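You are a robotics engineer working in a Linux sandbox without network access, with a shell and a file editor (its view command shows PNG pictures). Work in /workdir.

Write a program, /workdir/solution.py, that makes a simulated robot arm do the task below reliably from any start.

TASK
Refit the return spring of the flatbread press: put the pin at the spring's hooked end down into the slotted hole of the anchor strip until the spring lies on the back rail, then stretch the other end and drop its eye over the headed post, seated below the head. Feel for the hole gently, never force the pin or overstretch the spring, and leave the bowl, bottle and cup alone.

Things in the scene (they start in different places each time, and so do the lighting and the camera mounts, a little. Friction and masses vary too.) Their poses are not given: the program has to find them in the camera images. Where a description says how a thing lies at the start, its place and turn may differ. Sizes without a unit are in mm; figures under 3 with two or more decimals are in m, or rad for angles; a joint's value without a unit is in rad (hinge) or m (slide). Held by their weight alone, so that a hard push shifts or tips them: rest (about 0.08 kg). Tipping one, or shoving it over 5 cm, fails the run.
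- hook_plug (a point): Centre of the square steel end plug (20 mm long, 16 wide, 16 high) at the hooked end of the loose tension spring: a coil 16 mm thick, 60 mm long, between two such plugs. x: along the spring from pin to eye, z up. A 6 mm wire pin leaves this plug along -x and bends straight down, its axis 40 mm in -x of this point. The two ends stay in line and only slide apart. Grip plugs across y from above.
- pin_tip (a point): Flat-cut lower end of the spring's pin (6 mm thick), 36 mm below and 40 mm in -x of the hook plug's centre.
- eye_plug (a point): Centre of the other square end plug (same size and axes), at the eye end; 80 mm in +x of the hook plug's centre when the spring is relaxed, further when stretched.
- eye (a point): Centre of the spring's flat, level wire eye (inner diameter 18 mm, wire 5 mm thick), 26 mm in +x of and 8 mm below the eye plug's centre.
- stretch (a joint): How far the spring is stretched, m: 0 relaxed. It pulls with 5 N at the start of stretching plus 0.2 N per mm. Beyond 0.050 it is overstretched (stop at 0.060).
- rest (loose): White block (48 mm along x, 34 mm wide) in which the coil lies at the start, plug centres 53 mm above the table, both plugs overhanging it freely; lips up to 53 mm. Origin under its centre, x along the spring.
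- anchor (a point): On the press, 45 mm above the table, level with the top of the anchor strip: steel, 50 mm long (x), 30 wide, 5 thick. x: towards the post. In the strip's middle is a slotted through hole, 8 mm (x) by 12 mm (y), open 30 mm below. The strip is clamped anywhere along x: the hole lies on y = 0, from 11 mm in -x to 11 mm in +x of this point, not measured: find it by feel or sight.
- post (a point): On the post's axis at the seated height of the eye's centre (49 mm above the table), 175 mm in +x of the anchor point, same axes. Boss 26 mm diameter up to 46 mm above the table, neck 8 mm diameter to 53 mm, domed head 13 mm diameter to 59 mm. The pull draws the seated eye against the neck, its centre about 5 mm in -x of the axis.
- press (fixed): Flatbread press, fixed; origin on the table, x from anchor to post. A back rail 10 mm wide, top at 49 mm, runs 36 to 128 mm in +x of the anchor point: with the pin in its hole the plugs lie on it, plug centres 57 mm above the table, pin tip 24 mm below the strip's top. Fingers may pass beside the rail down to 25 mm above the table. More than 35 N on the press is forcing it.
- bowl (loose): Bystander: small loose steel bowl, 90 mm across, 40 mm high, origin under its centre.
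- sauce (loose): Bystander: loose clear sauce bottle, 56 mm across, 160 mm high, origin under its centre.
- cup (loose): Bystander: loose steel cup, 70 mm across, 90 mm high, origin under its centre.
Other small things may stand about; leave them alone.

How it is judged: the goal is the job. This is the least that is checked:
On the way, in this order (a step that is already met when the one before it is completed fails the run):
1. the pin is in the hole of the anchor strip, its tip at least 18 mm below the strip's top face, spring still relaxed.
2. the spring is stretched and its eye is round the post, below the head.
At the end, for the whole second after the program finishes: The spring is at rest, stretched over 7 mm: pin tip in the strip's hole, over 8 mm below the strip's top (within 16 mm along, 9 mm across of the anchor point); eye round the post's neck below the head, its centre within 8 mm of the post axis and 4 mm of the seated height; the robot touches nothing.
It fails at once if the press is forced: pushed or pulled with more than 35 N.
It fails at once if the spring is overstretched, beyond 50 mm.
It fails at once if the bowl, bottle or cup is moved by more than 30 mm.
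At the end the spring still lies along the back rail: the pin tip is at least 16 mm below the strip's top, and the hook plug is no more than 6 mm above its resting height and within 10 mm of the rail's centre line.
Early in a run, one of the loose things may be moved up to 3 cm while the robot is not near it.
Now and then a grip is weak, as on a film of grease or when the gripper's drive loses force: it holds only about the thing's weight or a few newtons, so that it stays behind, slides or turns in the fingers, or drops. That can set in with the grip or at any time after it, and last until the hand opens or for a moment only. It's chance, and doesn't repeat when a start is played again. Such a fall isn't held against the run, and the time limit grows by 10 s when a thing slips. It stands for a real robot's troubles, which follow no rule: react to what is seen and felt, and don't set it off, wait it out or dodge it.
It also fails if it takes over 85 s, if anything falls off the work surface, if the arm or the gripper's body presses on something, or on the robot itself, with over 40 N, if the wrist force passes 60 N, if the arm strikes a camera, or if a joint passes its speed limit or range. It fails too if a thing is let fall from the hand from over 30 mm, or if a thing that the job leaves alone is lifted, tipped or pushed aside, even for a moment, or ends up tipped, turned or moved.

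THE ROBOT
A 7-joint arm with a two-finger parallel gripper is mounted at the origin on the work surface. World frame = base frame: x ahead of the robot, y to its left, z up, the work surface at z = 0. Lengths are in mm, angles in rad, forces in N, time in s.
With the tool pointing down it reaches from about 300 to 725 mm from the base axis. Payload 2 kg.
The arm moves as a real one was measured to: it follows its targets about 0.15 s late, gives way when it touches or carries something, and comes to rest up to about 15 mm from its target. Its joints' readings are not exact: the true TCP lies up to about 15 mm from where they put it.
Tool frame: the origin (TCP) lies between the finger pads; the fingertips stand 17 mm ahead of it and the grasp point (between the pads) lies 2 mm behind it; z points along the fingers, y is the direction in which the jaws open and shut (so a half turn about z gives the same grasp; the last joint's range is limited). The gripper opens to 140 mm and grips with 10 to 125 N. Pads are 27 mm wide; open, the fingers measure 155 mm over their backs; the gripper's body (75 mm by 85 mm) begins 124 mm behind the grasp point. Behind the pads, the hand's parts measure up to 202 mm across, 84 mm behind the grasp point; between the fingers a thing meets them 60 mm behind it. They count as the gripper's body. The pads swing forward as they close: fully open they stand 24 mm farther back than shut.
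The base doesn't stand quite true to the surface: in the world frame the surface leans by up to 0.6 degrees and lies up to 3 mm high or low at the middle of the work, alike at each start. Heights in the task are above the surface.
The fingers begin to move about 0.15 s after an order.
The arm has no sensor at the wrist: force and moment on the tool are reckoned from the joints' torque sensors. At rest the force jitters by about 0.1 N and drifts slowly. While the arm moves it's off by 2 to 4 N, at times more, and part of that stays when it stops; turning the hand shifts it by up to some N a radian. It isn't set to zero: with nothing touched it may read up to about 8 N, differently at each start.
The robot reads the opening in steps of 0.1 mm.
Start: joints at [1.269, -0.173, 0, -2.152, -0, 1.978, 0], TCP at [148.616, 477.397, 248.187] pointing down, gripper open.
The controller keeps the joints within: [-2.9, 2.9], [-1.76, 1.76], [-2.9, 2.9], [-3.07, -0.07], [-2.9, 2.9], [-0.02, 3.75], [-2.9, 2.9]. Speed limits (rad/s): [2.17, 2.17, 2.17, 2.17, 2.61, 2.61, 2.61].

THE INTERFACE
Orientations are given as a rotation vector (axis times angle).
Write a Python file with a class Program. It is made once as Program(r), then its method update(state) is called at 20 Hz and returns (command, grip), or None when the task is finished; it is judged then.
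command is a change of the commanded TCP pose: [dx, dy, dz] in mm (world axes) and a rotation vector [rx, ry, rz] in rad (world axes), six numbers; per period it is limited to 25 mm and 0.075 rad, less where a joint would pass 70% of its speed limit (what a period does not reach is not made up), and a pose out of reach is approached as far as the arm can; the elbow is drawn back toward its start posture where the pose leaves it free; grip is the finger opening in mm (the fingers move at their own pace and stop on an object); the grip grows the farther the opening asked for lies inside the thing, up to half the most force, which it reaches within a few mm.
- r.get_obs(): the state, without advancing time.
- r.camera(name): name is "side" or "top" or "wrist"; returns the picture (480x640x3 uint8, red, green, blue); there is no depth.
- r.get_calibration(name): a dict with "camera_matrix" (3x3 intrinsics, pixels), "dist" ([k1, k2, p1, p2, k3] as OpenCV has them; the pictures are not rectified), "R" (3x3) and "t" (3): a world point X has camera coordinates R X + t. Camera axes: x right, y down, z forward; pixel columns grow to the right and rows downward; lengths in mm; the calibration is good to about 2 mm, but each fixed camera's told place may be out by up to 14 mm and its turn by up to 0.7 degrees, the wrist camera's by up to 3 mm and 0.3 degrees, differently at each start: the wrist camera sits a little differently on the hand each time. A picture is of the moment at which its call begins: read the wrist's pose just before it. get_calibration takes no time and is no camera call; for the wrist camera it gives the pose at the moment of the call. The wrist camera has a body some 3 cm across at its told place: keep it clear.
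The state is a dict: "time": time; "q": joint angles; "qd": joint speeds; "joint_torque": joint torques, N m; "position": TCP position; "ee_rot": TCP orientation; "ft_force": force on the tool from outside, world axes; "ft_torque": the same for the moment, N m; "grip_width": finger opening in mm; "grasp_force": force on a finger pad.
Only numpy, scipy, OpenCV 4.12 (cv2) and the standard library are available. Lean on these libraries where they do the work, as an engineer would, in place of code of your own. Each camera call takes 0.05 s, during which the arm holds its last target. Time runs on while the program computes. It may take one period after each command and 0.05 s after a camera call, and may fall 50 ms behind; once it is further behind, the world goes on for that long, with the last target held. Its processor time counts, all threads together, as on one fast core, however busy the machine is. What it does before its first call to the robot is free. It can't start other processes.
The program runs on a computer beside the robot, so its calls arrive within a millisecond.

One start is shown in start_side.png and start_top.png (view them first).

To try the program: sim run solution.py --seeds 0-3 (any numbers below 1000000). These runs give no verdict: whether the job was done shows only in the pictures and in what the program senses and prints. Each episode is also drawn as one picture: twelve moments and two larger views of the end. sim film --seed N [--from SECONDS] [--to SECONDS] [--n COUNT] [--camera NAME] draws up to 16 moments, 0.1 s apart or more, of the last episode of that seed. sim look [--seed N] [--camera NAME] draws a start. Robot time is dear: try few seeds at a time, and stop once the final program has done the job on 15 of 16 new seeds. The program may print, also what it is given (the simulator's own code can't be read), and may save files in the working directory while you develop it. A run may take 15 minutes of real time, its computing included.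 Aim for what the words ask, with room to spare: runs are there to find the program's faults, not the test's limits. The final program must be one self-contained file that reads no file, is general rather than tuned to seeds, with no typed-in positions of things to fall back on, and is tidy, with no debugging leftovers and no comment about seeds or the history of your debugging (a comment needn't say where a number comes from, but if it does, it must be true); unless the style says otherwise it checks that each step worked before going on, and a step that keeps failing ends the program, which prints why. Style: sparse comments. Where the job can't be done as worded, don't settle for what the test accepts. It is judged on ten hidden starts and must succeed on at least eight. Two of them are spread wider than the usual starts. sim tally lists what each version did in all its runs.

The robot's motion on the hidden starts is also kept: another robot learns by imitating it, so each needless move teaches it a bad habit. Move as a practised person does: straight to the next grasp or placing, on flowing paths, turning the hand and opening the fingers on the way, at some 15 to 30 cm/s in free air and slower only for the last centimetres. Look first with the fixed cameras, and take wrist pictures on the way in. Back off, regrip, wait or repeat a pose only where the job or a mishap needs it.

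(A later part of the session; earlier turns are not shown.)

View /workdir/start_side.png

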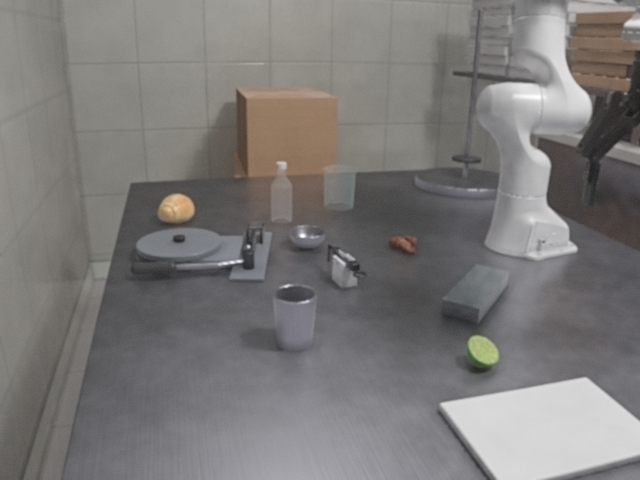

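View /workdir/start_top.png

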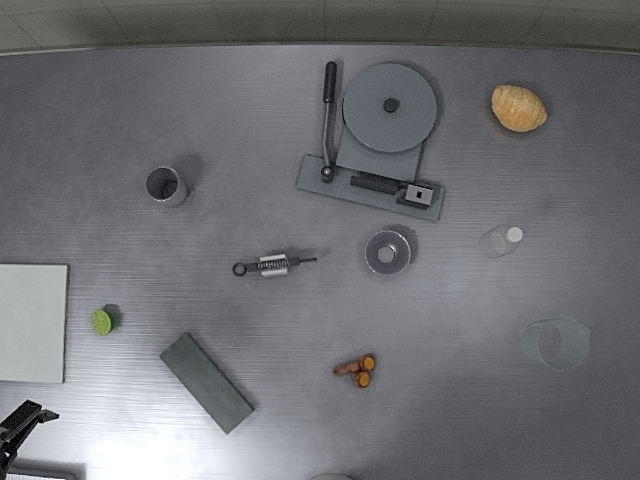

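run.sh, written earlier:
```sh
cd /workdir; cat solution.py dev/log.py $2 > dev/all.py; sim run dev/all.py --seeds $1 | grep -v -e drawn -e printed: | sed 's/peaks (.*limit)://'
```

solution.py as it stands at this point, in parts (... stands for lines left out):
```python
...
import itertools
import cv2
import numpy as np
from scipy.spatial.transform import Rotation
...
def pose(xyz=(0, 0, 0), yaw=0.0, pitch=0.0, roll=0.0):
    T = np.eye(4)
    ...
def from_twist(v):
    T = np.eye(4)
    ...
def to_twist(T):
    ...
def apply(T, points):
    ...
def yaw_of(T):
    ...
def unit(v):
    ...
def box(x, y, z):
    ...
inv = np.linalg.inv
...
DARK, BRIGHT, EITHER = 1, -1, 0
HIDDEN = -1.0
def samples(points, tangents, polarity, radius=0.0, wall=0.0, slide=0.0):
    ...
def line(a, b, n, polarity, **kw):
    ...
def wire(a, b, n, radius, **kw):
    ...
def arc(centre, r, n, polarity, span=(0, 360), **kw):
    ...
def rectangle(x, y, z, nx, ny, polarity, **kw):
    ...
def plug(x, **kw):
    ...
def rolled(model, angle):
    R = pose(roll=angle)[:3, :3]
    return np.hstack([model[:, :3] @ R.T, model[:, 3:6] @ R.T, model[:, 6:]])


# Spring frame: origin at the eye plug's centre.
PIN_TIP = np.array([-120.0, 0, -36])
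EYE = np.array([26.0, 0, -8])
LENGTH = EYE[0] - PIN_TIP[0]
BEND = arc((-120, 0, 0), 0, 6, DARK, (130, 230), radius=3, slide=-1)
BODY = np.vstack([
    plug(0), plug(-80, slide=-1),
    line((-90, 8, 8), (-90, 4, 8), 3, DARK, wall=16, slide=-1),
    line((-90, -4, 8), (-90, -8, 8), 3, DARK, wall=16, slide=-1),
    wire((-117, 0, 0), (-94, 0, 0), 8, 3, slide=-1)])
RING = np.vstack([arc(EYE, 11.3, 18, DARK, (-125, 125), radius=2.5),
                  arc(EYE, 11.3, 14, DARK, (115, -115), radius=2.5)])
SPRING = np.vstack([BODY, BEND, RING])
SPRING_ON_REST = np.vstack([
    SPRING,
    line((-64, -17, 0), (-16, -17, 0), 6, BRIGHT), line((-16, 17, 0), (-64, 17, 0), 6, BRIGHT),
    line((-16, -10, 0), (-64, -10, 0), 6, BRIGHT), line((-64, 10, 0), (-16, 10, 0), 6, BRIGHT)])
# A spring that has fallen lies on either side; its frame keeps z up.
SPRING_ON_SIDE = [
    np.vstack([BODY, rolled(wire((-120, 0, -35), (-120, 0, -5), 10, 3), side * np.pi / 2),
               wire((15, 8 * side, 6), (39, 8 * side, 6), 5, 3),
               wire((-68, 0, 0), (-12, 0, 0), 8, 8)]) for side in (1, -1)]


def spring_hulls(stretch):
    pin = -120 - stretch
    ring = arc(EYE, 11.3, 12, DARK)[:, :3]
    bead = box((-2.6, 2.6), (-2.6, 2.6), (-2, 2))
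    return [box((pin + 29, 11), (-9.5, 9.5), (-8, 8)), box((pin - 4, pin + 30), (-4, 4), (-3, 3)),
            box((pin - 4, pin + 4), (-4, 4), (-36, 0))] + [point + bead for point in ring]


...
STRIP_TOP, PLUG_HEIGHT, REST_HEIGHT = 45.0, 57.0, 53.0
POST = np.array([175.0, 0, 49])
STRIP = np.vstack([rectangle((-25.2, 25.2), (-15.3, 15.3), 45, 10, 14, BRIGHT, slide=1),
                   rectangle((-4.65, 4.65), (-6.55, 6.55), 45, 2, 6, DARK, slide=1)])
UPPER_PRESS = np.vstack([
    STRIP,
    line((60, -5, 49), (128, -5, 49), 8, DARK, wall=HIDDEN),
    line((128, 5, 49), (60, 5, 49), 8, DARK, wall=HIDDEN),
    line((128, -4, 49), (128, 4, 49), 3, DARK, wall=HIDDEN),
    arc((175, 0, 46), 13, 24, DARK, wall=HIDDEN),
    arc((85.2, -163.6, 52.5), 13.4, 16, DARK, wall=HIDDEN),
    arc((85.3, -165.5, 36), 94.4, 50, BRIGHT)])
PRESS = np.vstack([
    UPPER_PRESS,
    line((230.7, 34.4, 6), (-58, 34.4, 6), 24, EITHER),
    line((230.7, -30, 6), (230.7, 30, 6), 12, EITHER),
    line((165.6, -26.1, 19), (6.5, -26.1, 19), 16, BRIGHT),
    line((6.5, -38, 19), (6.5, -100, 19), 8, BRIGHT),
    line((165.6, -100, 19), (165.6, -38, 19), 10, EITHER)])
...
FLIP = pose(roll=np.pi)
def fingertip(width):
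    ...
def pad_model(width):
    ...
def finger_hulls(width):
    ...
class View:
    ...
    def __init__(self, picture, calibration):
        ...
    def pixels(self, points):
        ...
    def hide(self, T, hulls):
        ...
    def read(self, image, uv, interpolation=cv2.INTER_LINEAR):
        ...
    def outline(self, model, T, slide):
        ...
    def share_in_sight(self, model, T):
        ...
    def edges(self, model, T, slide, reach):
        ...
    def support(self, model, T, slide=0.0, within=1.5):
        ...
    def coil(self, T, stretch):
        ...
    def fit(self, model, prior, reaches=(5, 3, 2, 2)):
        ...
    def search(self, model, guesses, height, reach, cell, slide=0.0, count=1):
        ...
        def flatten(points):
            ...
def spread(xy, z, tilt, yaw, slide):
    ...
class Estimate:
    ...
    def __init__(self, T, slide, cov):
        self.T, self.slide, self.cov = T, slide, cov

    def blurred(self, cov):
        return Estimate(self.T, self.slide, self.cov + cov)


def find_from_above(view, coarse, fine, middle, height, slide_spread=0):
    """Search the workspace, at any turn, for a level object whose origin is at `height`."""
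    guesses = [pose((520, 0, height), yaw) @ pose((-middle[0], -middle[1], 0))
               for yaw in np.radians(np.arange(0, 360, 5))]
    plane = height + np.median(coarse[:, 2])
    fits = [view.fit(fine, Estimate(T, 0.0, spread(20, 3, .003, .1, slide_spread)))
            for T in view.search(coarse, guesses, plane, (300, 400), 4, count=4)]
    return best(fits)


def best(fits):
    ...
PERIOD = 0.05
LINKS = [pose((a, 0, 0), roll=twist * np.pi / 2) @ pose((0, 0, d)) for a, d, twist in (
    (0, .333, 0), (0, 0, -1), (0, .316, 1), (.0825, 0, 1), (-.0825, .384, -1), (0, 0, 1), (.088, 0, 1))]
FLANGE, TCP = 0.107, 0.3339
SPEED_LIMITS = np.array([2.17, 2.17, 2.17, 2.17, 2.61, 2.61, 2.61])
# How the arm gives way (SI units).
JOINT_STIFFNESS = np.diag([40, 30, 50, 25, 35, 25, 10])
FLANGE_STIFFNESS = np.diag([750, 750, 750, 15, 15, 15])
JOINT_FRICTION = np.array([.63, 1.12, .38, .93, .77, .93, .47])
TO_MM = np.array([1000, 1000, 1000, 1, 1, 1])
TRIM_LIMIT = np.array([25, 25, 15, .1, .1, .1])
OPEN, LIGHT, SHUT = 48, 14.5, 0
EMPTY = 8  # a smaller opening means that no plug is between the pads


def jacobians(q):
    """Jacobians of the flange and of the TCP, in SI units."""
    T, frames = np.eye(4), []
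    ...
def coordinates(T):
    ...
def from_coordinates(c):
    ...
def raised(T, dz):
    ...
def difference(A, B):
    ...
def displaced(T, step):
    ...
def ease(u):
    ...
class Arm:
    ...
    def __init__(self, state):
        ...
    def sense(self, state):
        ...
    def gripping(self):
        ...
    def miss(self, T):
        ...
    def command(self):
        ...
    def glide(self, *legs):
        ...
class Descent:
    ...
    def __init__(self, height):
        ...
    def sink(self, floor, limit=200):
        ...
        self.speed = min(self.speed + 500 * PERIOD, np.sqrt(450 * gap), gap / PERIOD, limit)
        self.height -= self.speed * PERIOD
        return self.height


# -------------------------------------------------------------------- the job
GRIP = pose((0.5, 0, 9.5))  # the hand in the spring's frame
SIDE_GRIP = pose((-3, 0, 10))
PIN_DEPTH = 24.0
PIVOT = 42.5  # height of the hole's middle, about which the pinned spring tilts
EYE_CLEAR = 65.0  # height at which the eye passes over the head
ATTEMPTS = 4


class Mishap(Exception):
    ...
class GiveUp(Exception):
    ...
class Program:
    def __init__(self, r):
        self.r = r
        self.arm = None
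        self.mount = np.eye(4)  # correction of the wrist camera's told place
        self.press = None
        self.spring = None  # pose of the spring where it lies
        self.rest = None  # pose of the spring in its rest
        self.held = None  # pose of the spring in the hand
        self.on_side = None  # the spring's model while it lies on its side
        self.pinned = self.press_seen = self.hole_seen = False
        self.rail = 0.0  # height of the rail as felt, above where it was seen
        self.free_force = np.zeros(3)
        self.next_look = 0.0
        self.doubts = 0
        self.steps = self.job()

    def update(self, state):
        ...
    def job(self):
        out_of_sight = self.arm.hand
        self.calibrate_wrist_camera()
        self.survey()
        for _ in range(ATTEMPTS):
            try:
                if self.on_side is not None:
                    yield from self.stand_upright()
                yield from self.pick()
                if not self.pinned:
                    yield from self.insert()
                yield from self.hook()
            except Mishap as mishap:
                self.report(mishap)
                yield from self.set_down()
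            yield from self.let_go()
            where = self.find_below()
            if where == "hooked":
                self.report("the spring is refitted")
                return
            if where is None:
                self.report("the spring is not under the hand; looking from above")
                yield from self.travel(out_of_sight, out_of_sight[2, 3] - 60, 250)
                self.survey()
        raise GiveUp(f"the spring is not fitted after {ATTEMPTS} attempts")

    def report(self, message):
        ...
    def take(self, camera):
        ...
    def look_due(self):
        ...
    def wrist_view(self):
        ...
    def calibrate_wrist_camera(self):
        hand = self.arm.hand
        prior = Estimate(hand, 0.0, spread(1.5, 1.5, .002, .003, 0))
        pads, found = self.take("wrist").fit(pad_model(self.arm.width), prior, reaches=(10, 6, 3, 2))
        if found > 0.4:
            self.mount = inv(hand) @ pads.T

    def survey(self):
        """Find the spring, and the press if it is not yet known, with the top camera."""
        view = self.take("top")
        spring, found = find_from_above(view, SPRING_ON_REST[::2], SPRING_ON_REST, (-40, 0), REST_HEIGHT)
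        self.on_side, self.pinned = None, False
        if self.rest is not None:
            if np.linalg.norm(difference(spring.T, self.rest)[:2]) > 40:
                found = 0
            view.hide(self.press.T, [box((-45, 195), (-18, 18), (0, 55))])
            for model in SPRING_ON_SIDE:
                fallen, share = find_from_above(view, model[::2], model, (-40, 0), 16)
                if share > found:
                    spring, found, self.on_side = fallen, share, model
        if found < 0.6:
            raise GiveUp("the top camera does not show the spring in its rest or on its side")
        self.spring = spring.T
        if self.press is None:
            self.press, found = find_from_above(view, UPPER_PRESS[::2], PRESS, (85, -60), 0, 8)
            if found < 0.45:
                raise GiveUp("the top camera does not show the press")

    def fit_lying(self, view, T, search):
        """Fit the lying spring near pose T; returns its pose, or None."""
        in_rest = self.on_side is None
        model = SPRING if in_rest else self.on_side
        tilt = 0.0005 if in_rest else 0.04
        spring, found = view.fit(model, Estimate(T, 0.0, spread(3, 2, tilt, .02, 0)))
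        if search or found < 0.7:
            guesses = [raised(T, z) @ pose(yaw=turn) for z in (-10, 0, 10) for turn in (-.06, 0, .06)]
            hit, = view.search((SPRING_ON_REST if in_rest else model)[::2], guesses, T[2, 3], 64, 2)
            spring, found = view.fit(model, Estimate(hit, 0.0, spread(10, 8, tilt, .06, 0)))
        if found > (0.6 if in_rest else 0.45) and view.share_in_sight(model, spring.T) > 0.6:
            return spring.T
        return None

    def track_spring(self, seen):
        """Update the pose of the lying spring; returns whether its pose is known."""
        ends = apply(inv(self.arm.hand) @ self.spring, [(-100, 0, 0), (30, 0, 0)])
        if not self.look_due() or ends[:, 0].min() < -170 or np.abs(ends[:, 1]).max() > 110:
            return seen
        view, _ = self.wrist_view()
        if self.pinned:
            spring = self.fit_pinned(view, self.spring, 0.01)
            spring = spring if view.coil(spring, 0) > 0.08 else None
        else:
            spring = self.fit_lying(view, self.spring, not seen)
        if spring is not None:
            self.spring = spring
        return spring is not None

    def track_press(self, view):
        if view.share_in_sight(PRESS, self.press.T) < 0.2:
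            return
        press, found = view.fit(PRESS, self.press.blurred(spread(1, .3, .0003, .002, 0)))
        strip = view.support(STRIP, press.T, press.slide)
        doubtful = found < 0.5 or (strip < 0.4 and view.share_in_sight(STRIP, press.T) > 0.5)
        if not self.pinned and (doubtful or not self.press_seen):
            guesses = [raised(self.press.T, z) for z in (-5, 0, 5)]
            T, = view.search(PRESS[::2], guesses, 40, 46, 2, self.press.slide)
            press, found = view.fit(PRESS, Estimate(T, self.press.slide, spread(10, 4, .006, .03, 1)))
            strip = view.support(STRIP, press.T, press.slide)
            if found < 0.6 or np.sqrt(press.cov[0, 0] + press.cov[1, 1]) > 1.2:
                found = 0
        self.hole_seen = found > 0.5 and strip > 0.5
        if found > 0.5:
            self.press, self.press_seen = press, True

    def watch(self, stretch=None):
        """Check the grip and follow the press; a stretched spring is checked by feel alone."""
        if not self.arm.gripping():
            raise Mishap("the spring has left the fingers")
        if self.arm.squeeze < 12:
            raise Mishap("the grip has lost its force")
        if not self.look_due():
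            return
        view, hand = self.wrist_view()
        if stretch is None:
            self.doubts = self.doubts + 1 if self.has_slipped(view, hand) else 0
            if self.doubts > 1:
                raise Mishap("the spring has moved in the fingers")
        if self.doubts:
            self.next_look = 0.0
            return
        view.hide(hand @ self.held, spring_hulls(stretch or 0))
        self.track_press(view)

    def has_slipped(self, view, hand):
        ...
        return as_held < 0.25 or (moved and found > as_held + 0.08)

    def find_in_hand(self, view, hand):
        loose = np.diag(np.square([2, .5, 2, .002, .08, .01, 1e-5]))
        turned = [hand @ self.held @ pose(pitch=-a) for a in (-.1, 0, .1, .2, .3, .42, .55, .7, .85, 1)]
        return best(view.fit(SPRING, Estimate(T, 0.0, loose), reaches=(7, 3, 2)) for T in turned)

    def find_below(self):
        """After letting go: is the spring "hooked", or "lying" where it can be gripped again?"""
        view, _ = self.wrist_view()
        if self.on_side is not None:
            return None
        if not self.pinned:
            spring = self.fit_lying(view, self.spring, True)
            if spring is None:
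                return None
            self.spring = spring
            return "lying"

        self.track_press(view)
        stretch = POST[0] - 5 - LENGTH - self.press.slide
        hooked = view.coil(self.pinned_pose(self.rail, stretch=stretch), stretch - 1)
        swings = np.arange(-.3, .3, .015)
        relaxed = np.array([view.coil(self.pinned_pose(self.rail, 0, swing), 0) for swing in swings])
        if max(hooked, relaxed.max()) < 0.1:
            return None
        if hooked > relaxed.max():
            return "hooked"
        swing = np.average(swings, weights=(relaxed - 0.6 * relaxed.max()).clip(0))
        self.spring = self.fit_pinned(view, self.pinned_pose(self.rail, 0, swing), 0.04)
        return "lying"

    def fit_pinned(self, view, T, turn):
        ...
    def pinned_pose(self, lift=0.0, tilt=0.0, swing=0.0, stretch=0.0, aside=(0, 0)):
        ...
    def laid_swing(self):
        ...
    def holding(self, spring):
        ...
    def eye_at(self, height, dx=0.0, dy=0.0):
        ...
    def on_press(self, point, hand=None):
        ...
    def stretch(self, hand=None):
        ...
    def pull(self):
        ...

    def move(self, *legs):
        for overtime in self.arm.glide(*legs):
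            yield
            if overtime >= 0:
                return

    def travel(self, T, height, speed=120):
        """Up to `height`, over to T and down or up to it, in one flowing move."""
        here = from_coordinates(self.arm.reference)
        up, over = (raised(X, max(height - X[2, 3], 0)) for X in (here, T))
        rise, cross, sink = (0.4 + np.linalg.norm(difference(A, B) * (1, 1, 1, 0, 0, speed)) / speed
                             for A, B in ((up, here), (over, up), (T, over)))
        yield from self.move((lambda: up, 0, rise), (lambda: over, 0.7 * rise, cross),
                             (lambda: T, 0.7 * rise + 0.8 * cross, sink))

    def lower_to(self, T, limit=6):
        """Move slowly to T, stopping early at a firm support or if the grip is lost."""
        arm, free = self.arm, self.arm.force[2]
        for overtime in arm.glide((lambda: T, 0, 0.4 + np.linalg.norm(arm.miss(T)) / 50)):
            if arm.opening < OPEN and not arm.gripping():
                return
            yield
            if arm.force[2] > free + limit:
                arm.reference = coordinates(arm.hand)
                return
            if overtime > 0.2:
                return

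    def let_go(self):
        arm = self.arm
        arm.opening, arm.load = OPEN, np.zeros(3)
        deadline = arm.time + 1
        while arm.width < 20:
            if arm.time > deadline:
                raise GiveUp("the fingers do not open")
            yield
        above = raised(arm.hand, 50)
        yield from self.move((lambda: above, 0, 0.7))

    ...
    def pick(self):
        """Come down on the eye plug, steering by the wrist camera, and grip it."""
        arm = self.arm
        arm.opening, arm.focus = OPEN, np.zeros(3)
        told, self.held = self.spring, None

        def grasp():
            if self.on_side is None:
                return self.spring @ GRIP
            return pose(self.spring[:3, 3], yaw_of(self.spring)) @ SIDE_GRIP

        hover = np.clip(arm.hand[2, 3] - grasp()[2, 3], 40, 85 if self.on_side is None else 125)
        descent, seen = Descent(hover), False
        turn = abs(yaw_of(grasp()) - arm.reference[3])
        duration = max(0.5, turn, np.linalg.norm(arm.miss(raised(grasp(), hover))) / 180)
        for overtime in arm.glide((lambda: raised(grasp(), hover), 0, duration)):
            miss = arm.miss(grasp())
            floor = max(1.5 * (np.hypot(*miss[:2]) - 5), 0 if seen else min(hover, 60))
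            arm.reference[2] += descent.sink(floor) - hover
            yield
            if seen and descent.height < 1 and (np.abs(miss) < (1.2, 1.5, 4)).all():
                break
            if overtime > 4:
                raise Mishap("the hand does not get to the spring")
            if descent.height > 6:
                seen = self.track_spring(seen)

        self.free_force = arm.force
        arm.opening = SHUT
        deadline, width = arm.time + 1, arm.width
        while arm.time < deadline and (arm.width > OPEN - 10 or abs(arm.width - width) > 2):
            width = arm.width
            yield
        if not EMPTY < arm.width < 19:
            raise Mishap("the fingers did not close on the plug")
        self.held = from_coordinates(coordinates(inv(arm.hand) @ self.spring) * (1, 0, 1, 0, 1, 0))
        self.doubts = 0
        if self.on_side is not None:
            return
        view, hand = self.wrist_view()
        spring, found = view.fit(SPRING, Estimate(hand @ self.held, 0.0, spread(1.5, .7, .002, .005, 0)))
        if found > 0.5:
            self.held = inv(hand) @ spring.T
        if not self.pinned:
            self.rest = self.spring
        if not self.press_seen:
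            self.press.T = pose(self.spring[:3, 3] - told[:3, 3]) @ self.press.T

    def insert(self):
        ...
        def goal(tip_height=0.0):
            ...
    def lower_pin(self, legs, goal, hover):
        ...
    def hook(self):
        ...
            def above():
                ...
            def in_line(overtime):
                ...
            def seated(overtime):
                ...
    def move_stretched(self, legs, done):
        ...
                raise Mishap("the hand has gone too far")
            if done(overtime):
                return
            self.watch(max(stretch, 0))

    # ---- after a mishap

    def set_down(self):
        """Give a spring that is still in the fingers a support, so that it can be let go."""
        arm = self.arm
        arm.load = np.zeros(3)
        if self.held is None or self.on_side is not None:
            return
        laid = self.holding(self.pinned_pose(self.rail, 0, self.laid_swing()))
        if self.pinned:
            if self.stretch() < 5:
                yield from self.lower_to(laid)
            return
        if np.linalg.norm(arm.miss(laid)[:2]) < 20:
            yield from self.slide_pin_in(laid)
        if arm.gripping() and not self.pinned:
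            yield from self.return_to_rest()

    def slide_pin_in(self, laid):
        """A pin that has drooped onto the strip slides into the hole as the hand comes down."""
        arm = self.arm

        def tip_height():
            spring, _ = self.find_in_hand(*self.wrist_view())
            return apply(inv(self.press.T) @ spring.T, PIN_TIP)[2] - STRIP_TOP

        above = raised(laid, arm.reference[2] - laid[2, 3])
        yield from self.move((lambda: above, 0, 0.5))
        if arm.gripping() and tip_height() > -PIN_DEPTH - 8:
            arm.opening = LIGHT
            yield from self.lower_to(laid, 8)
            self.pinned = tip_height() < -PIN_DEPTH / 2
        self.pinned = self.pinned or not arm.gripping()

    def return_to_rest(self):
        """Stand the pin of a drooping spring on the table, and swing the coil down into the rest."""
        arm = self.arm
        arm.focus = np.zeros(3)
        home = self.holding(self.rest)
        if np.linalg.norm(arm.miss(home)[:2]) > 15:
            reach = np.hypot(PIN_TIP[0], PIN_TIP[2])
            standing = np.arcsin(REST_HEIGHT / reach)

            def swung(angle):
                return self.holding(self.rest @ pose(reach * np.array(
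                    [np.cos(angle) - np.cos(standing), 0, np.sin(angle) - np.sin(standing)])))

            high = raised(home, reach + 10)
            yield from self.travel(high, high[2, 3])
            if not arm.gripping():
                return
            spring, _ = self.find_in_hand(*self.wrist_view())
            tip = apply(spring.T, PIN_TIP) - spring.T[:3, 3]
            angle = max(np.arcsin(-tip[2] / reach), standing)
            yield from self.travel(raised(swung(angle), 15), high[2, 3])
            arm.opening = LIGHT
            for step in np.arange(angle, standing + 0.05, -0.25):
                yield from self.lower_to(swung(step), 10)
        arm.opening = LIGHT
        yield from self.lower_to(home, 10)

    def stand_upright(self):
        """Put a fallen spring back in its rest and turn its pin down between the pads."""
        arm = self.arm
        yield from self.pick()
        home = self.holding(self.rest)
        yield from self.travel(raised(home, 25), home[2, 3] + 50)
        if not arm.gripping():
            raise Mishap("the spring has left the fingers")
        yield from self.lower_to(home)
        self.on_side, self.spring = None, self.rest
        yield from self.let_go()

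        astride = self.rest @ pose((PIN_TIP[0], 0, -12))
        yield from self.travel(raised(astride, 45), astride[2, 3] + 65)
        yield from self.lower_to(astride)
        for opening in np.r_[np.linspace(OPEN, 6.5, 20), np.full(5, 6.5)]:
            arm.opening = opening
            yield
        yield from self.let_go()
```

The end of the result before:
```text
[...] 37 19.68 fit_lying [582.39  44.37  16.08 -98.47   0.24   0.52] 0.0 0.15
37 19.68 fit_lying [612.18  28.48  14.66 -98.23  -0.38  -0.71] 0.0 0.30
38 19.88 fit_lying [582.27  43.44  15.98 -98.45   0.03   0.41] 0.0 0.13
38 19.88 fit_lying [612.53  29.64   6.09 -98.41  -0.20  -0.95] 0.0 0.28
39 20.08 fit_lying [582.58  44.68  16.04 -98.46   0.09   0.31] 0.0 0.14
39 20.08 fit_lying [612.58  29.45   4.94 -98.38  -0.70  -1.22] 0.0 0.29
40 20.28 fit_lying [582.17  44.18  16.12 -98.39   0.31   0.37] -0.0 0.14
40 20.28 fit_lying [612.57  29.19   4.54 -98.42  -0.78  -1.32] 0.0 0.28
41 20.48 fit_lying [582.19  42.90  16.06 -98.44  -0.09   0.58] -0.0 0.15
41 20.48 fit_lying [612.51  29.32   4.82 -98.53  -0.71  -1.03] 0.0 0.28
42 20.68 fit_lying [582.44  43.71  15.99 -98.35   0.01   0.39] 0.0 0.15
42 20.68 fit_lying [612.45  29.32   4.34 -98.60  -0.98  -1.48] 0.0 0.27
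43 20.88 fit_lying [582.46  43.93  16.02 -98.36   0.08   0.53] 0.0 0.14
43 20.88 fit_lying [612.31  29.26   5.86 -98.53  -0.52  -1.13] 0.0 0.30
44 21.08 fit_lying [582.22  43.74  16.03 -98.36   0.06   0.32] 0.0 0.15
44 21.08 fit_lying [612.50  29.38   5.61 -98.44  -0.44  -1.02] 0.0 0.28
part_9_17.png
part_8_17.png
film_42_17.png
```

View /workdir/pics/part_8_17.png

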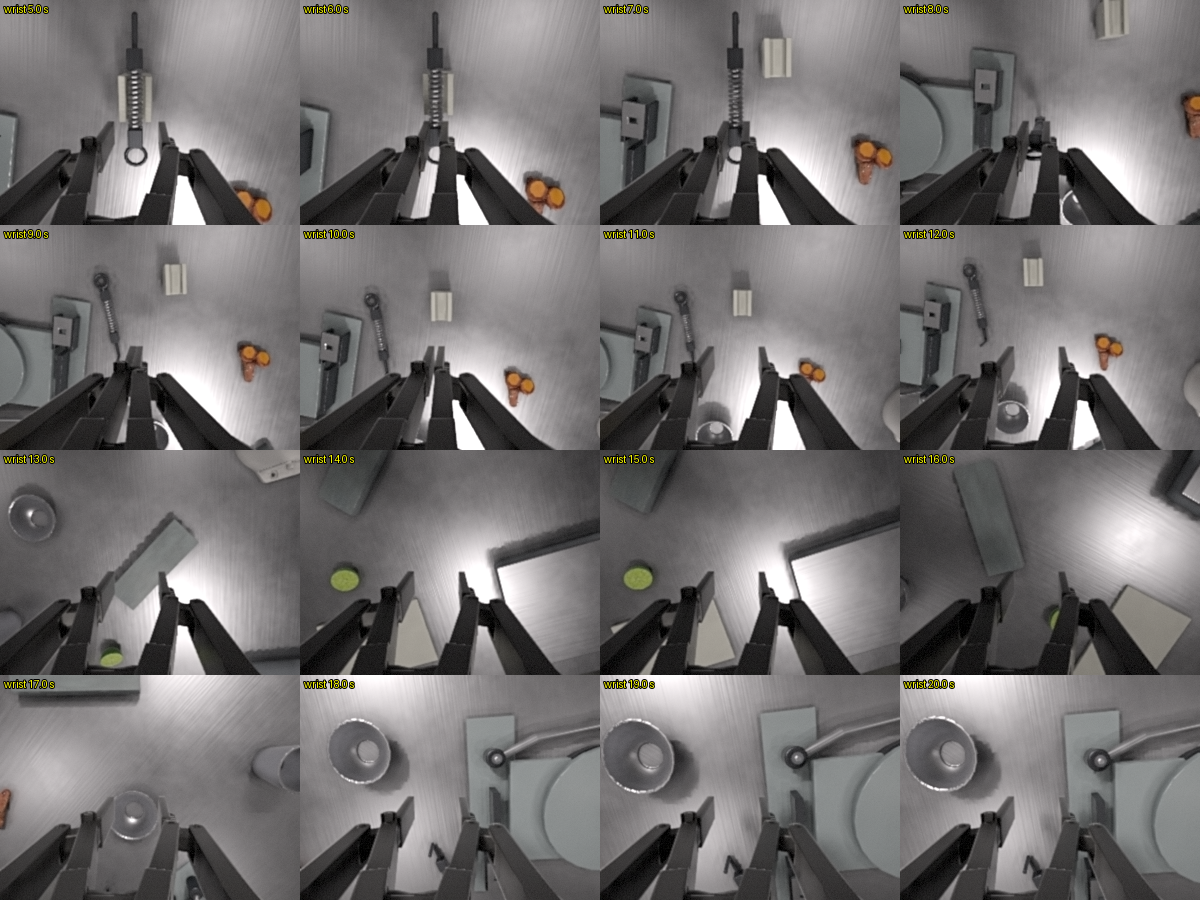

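```bash
cd /workdir && cp solution.py dev/sol_v18.py && python3 - <<'E'
s=open('solution.py').read()
def rep(a,b):
    global s
    assert s.count(a)==1,a
    s=s.replace(a,b)
def cut(a,b,new):
    global s
    i=s.index(a); j=s.index(b,i) if b else len(s)
    s=s[:i]+new+s[j:]
cut('# A spring that has fallen','def spring_hulls','''LEG = wire((-120, 0, -35), (-120, 0, -5), 8, 3)
COIL = wire((-68, 0, 0), (-12, 0, 0), 8, 8)
# On the table the spring lies rolled by some quarter turns; its frame keeps z up.
LYING = {0: pose((0, 0, 15), pitch=0.16), 1: pose((0, 0, 12.5), pitch=-0.05),
         2: pose((0, 0, 8)), 3: pose((0, 0, 12.5), pitch=-0.05)}
FALLEN = {roll: np.vstack([BODY, COIL, rolled(np.vstack([LEG, RING]), roll * np.pi / 2)])
          for roll in LYING}


''')
cut('def find_from_above','def best(','''def at_every_turn(place, T):
    return [pose((*place, 0), yaw) @ T for yaw in np.radians(np.arange(0, 360, 5))]


def find_from_above(view, coarse, fine, middle, height, slide_spread=0):
    """Search the workspace for a level object whose origin is at `height`."""
    guesses = at_every_turn((520, 0), pose((-middle[0], -middle[1], height)))
    hits = view.search(coarse, guesses, height + np.median(coarse[:, 2]), (300, 400), 4, count=4)
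    return best(view.fit(fine, Estimate(T, 0.0, spread(20, 3, .003, .1, slide_spread))) for T in hits)


def find_fallen(view, place, reach, yaw=None):
    """The spring on the table near `place`: its pose and roll, or None."""
    fits = []
    for roll, model in FALLEN.items():
        lying = pose((40, 0, 0)) @ LYING[roll]
        guesses = at_every_turn(place, lying) if yaw is None else [pose((*place, 0), yaw) @ lying]
        for T in view.search(model[::2], guesses, lying[2, 3] + 4, reach, 2.5, count=3):
            spring, found = view.fit(model, Estimate(T, 0.0, spread(5, 4, .025, .05, 0)), (8, 5, 3, 2))
            if view.coil(spring.T, 0) > 0.06 and view.share_in_sight(model, spring.T) > 0.6:
                fits.append(((spring.T, roll), found))
    fallen, found = best(fits) if fits else (None, 0)
    return fallen if found > 0.4 else None


''')
rep('SIDE_GRIP = pose((-3, 0, 10))','TABLE_GRIP = pose((-3, 0, 12))')
rep('''        self.on_side = None  # the spring's model while it lies on its side
''','''        self.roll = None  # quarter turns of the spring while it is out of its rest, on the table
''')
cut('        out_of_sight = self.arm.hand','        raise GiveUp(f"the spring is not','''        self.calibrate_wrist_camera()
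        self.survey()
        for _ in range(ATTEMPTS):
            try:
                if self.roll is not None:
                    yield from self.put_back_in_rest()
                yield from self.pick()
                if not self.pinned:
                    yield from self.insert()
                yield from self.hook()
            except Mishap as mishap:
                self.report(mishap)
                yield from self.set_down()
            yield from self.let_go()
            where = self.find_on_press() if self.pinned else self.find_in_rest()
            if where == "hooked":
                self.report("the spring is refitted")
                return
            if where is None:
                yield from self.search_table()
''')
cut('    def survey(self):','    def track_press','''    def survey(self):
        view = self.take("top")
        spring, found = find_from_above(view, SPRING_ON_REST[::2], SPRING_ON_REST, (-40, 0), REST_HEIGHT)
        if found < 0.5:
            raise GiveUp("the top camera does not show the spring")
        self.spring = self.rest = spring.T
        self.press, found = find_from_above(view, UPPER_PRESS[::2], PRESS, (85, -60), 0, 8)
        if found < 0.4:
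            raise GiveUp("the top camera does not show the press")

    def fit_in_rest(self, view, T, search):
        """Fit the spring in its rest near pose T; returns its pose, or None."""
        spring, found = view.fit(SPRING, Estimate(T, 0.0, spread(3, 2, .0005, .02, 0)))
        if search or found < 0.7:
            guesses = [raised(T, z) @ pose(yaw=turn) for z in (-10, 0, 10) for turn in (-.06, 0, .06)]
            hit, = view.search(SPRING_ON_REST[::2], guesses, T[2, 3], 64, 2)
            spring, found = view.fit(SPRING, Estimate(hit, 0.0, spread(10, 8, .0005, .06, 0)))
        if found > 0.6 and view.share_in_sight(SPRING, spring.T) > 0.6:
            return spring.T
        return None

    def track_spring(self, seen):
        """Update the pose of the lying spring; returns whether its pose is known."""
        ends = apply(inv(self.arm.hand) @ self.spring, [(-100, 0, 0), (30, 0, 0)])
        if not self.look_due() or ends[:, 0].min() < -170 or np.abs(ends[:, 1]).max() > 110:
            return seen
        view, _ = self.wrist_view()
        if self.pinned:
            spring = self.fit_pinned(view, self.spring, 0.01)
            spring = spring if view.coil(spring, 0) > 0.08 else None
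        elif self.roll is None:
            spring = self.fit_in_rest(view, self.spring, not seen)
        else:
            fallen = find_fallen(view, apply(self.spring, (-40, 0, 0))[:2], 20, yaw_of(self.spring))
            spring, self.roll = fallen or (None, self.roll)
        if spring is not None:
            self.spring = spring
        return spring is not None

''')
cut('    def find_below(self):','        self.track_press(view)\n        stretch','''    def find_in_rest(self):
        """After letting go: "lying" if the spring is in its rest, else None."""
        spring = self.fit_in_rest(self.wrist_view()[0], self.rest, True)
        if spring is None or abs(spring[2, 3] - self.rest[2, 3]) > 12:
            return None
        self.spring, self.roll = spring, None
        return "lying"

    def find_on_press(self):
        """After letting go: "hooked", "lying" if only the pin is in, else None."""
        view, _ = self.wrist_view()
''')
cut('    def lower_to(self','    def let_go','''    def lower_to(self, T, limit=8):
        """Slowly over and down to T, stopping early at a firm support or if the grip is lost."""
        arm, free = self.arm, self.arm.force
        over = raised(T, arm.reference[2] - T[2, 3])
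        cross, sink = 0.4 + np.linalg.norm(arm.miss(over)) / 60, 0.4 + abs(arm.miss(T)[2]) / 50
        for overtime in arm.glide((lambda: over, 0, cross), (lambda: T, 0.4 * cross - 0.16, sink)):
            if arm.opening <= LIGHT and not arm.gripping():
                return
            yield
            if np.linalg.norm(arm.force - free) > limit:
                arm.reference = coordinates(arm.hand)
                return
            if overtime > 0.2:
                return

''')
rep('''            if self.on_side is None:
                return self.spring @ GRIP
            return pose(self.spring[:3, 3], yaw_of(self.spring)) @ SIDE_GRIP
''','''            if self.roll is None:
                return self.spring @ GRIP
            return pose(self.spring[:3, 3], yaw_of(self.spring)) @ TABLE_GRIP
''')
rep('85 if self.on_side is None else 125','85 if self.roll is None else 125')
rep('''        arm.opening, arm.focus = OPEN, np.zeros(3)
''','''        arm.opening, arm.focus = OPEN if self.roll is None else NARROW, np.zeros(3)
''')
rep('OPEN, LIGHT, SHUT = 48, 14.5, 0','OPEN, NARROW, LIGHT, SHUT = 48, 36, 14.5, 0')
rep('arm.width > OPEN - 10 or','arm.width > 30 or')
rep('''        if self.on_side is not None:
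            return
        view, hand''','''        if self.roll is not None:
            return
        view, hand''')
rep('''    def let_go(self):
        arm = self.arm
        arm.opening, arm.load = OPEN, np.zeros(3)''','''    def let_go(self):
        arm = self.arm
        arm.opening, arm.load = NARROW, np.zeros(3)''')
cut('    def set_down(self):',None,'''    def set_down(self):
        """Give a spring that is still in the fingers a support, so that it can be let go."""
        arm = self.arm
        arm.load = np.zeros(3)
        if self.held is None or self.roll is not None:
            return
        home = self.holding(self.rest)
        laid = self.holding(self.pinned_pose(self.rail, 0, self.laid_swing()))
        if self.pinned:
            if self.stretch() < 5:
                yield from self.lower_to(laid)
        elif np.linalg.norm(arm.miss(home)[:2]) < 15:
            arm.opening = LIGHT
            yield from self.lower_to(home, 10)
        else:
            if np.linalg.norm(arm.miss(laid)[:2]) < 20:
                yield from self.slide_pin_in(laid)
            if arm.gripping() and not self.pinned:
                yield from self.lay_on_table()

    def tip_as_seen(self):
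        spring, _ = self.find_in_hand(*self.wrist_view())
        return apply(spring.T, PIN_TIP)

    def slide_pin_in(self, laid):
        """A pin that has drooped onto the strip slides into the hole as the hand comes down."""
        arm = self.arm
        above = raised(laid, arm.reference[2] - laid[2, 3])
        seated = apply(laid @ self.held, PIN_TIP)[2]
        yield from self.move((lambda: above, 0, 0.5))
        if arm.gripping() and self.tip_as_seen()[2] > seated - 8:
            arm.opening = LIGHT
            yield from self.lower_to(laid)
            self.pinned = self.tip_as_seen()[2] < seated + PIN_DEPTH / 2
        self.pinned = self.pinned or not arm.gripping()

    def lay_on_table(self):
        """Swing a drooping spring down about its pin, clear of the press and of the rest."""
        arm = self.arm
        arm.focus = np.zeros(3)
        halt = from_coordinates(arm.reference)
        yield from self.move((lambda: halt, 0, 0.3))
        tip = pose((*self.tip_as_seen()[:2], 0), arm.reference[3])

        def merit(aside):
            axis = apply(tip, box(np.arange(0, 161, 20), [aside], [0]))
            from_press = apply(inv(self.press.T), axis)[:, 1].min() - 52
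            from_rest = np.abs(apply(inv(self.rest), axis)[:, :2] + (40, 0)) - (42, 45)
            return min(from_press, from_rest.max(1).min(), 0) - 0.1 * abs(aside)

        aside = max(range(-80, 81, 4), key=merit)
        arm.opening = LIGHT
        yield from self.lower_to(self.holding(tip @ pose((124, aside, LYING[0][2, 3] + 1))), 10)

    def search_table(self):
        """Look for the spring from above the place where it was let go or lost."""
        arm = self.arm
        self.pinned, arm.opening = False, 110
        place = apply(arm.hand, (-60, 0, 0))[:2]
        for back in 40, 130:
            lookout = pose((*place, 200), arm.reference[3]) @ pose((back, 0, 0))
            yield from self.travel(lookout, 200)
            fallen = find_fallen(self.wrist_view()[0], place, 140)
            if fallen is not None:
                self.spring, self.roll = fallen
                self.report("the spring lies on the table")
                return
        raise GiveUp("the spring is neither in its rest, nor pinned, nor to be seen on the table")

    def put_back_in_rest(self):
        """Take the spring from the table to its rest, and there turn its pin down."""
        arm = self.arm
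        yield from self.pick()
        home = self.holding(self.rest)
        yield from self.travel(raised(home, 25), home[2, 3] + 55)
        if not arm.gripping():
            raise Mishap("the spring has left the fingers")
        yield from self.lower_to(home)
        roll, self.roll, self.spring, self.held = self.roll, None, self.rest, None
        yield from self.let_go()
        if roll == 0:
            return

        def by_pin(y, z):
            return self.rest @ pose((PIN_TIP[0], y, z - fingertip(OPEN)))

        arm.opening = OPEN
        if roll == 2:
            yield from self.travel(by_pin(0, 10), arm.reference[2] + 15)
            yield from self.lower_to(by_pin(60, 10))
        yield from self.travel(by_pin(0, 25), arm.reference[2])
        yield from self.lower_to(by_pin(0, -27))
        for arm.opening in np.r_[np.linspace(OPEN, 6.5, 20), np.full(5, 6.5)]:
            yield
        yield from self.let_go()
''')
open('solution.py','w').write(s)
E
cat > /tmp/t.py <<'E'
import sys,pickle,time;sys.path.insert(0,'/workdir')
from solution import *
np.set_printoptions(suppress=True,precision=2,linewidth=200)
L,N,P=pickle.load(open('/workdir/data/r16680.pkl','rb'))
for i in sorted({n[1] for n in N if n[0]=='fit_lying' and n[1]>=20})[::12]+[20]:
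    n=[n for n in N if n[1]==i][0]
    v=View(cv2.cvtColor(P[i][3],cv2.COLOR_GRAY2RGB),P[i][2]);v.from_world=n[3];v.hide(n[4],finger_hulls(48))
    t=time.process_time();r=find_fallen(v,(560,-100),140);print(i,n[4][:3,3],r and (coordinates(r[0]),r[1],v.coil(r[0],0),[round(v.support(m,r[0]),2) for m in FALLEN.values()]),round(time.process_time()-t,2))
E
python3 /tmp/t.py
```

```text
20 [ 450.63 -162.75  252.75] (array([ 578.76, -171.96,    8.92,   -1.31,    0.  ,    0.01]), 2, np.float64(0.14548715940695886), [np.float64(0.7), np.float64(0.56), np.float64(0.68), np.float64(0.67)]) 0.16
33 [585.25  44.73  84.15] None 0.16
45 [582.58  46.85  85.93] None 0.16
57 [582.59  46.75  85.9 ] None 0.16
71 [585.02  45.33  84.85] None 0.15
83 [582.8   46.65  85.88] None 0.15
95 [582.8   46.68  85.88] None 0.15
109 [788.88 109.84  86.48] None 0.15
121 [787.91 109.77  86.29] None 0.15
20 [ 450.63 -162.75  252.75] (array([ 578.76, -171.96,    8.92,   -1.31,    0.  ,    0.01]), 2, np.float64(0.14548715940695886), [np.float64(0.7), np.float64(0.56), np.float64(0.68), np.float64(0.67)]) 0.15
```

```bash
cd /workdir && python3 - <<'E'
s=open('solution.py').read()
def rep(a,b):
    global s
    assert s.count(a)==1,a
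    s=s.replace(a,b)
def cut(a,b,new):
    global s
    i=s.index(a); j=s.index(b,i) if b else len(s)
    s=s[:i]+new+s[j:]
rep('''        arm.opening, arm.load = NARROW, np.zeros(3)
''','''        arm.opening = OPEN if arm.hand[2, 3] > STRIP_TOP else NARROW
        arm.load = np.zeros(3)
''')
rep('''        for arm.opening in np.r_[np.linspace(OPEN, 6.5, 20), np.full(5, 6.5)]:
''','''        for opening in np.r_[np.linspace(OPEN, 6.5, 20), np.full(5, 6.5)]:
            arm.opening = opening
''')
rep('''        arm.opening = OPEN
        if roll == 2''','''        arm.opening = OPEN
        if roll == 2''')
cut('    def search_table(self):','    def put_back_in_rest','''    def search_table(self):
        """Look for the spring where it was let go or lost, from higher up if need be."""
        arm = self.arm
        place = apply(arm.hand, (-60, 0, 0))[:2]
        fallen = find_fallen(self.wrist_view()[0], place, 100)
        for back in 40, 130:
            if fallen is None:
                arm.opening = 110
                yield from self.travel(pose((*place, 200), arm.reference[3]) @ pose((back, 0, 0)), 200)
                fallen = find_fallen(self.wrist_view()[0], place, 160)
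        if fallen is None:
            raise GiveUp("the spring is neither in its rest, nor pinned, nor to be seen on the table")
        self.pinned, (self.spring, self.roll) = False, fallen
        self.report("the spring lies on the table")

''')
rep('def travel(self, T, height, speed=120):','def travel(self, T, height, speed=150):')
open('solution.py','w').write(s)
E
sh dev/run.sh 17 dev/fE.py; sim tally | tail -2; sim film --seed 17 --from 7 --to 22 --n 16 --camera wrist
```

```text
seed 17: ran (12.77 s, 0.12 s of it while the program computed)
   {'wrist_N': 3.44, 'joint_speed': 0.36}
    Traceback (most recent call last):
      File "/workdir/dev/all.py", line 1113, in update
        try: out=_Base.update(s, st)
                 ~~~~~~~~~~~~^^^^^^^
      File "/workdir/dev/all.py", line 567, in update
        next(self.steps)
        ~~~~^^^^^^^^^^^^
      File "/workdir/dev/all.py", line 595, in job
        yield from self.search_table()
      File "/workdir/dev/all.py", line 1049, in search_table
        fallen = find_fallen(self.wrist_view()[0], place, 100)
      File "/workdir/dev/all.py", line 366, in find_fallen
        spring, found = view.fit(model, Estimate(T, 0.0, spread(5, 4, .025, .05, 0)), (8, 5, 3, 2))
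                        ~~~~~~~~^^^^^^^^^^^^^^^^^^^^^^^^^^^^^^^^^^^^^^^^^^^^^^^^^^^^^^^^^^^^^^^^^^^
    TypeError: _logfit() takes 3 positional arguments but 4 were given
    7.3 s: the spring has moved in the fingers
    log 16680 h -6.7 rail 0.0 held [  1.1    0.37 -10.07] entry None gmin 1.4116192795336246
1 run
version 19, dev/all.py: 1 runs, on seeds 17; peak wrist force 3 N, highest fall 0 mm, largest shift of a thing to be left alone 0 mm
The program as it stands hasn't run.
picture: /workdir/pics/part_10_17.png
```

```bash
cd /workdir && python3 - <<'E'
s=open('solution.py').read()
a='''            spring, found = view.fit(model, Estimate(T, 0.0, spread(5, 4, .025, .05, 0)), (8, 5, 3, 2))
'''
assert a in s
s=s.replace(a,'''            prior = Estimate(T, 0.0, spread(5, 4, .025, .05, 0))
            spring, found = view.fit(model, prior, reaches=(8, 5, 3, 2))
''')
open('solution.py','w').write(s)
E
cat > /tmp/t.py <<'E'
import sys,pickle,time;sys.path.insert(0,'/workdir')
from solution import *
np.set_printoptions(suppress=True,precision=2,linewidth=200)
L,N,P=pickle.load(open('/workdir/data/r16680.pkl','rb'))
n=N[-1];i=n[1]
v=View(cv2.cvtColor(P[i][3],cv2.COLOR_GRAY2RGB),P[i][2]);v.from_world=n[3];v.hide(n[4],finger_hulls(36))
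t=time.process_time();r=find_fallen(v,apply(n[4],(-60,0,0))[:2],100);print(i,n[4][:3,3],r and (coordinates(r[0]),r[1],v.coil(r[0],0),[round(v.support(m,r[0]),2) for m in FALLEN.values()]),round(time.process_time()-t,2))
E
python3 /tmp/t.py; sim film --seed 17 --from 7 --to 12.7 --n 16 --camera wrist
```

```text
21 [562.41 -19.42  77.56] (array([562.16, -19.84,  14.87,   1.6 ,   0.2 ,  -0.05]), 0, np.float64(0.2047833431551926), [np.float64(0.76), np.float64(0.47), np.float64(0.57), np.float64(0.47)]) 0.23
picture: /workdir/pics/part_11_17.png
```

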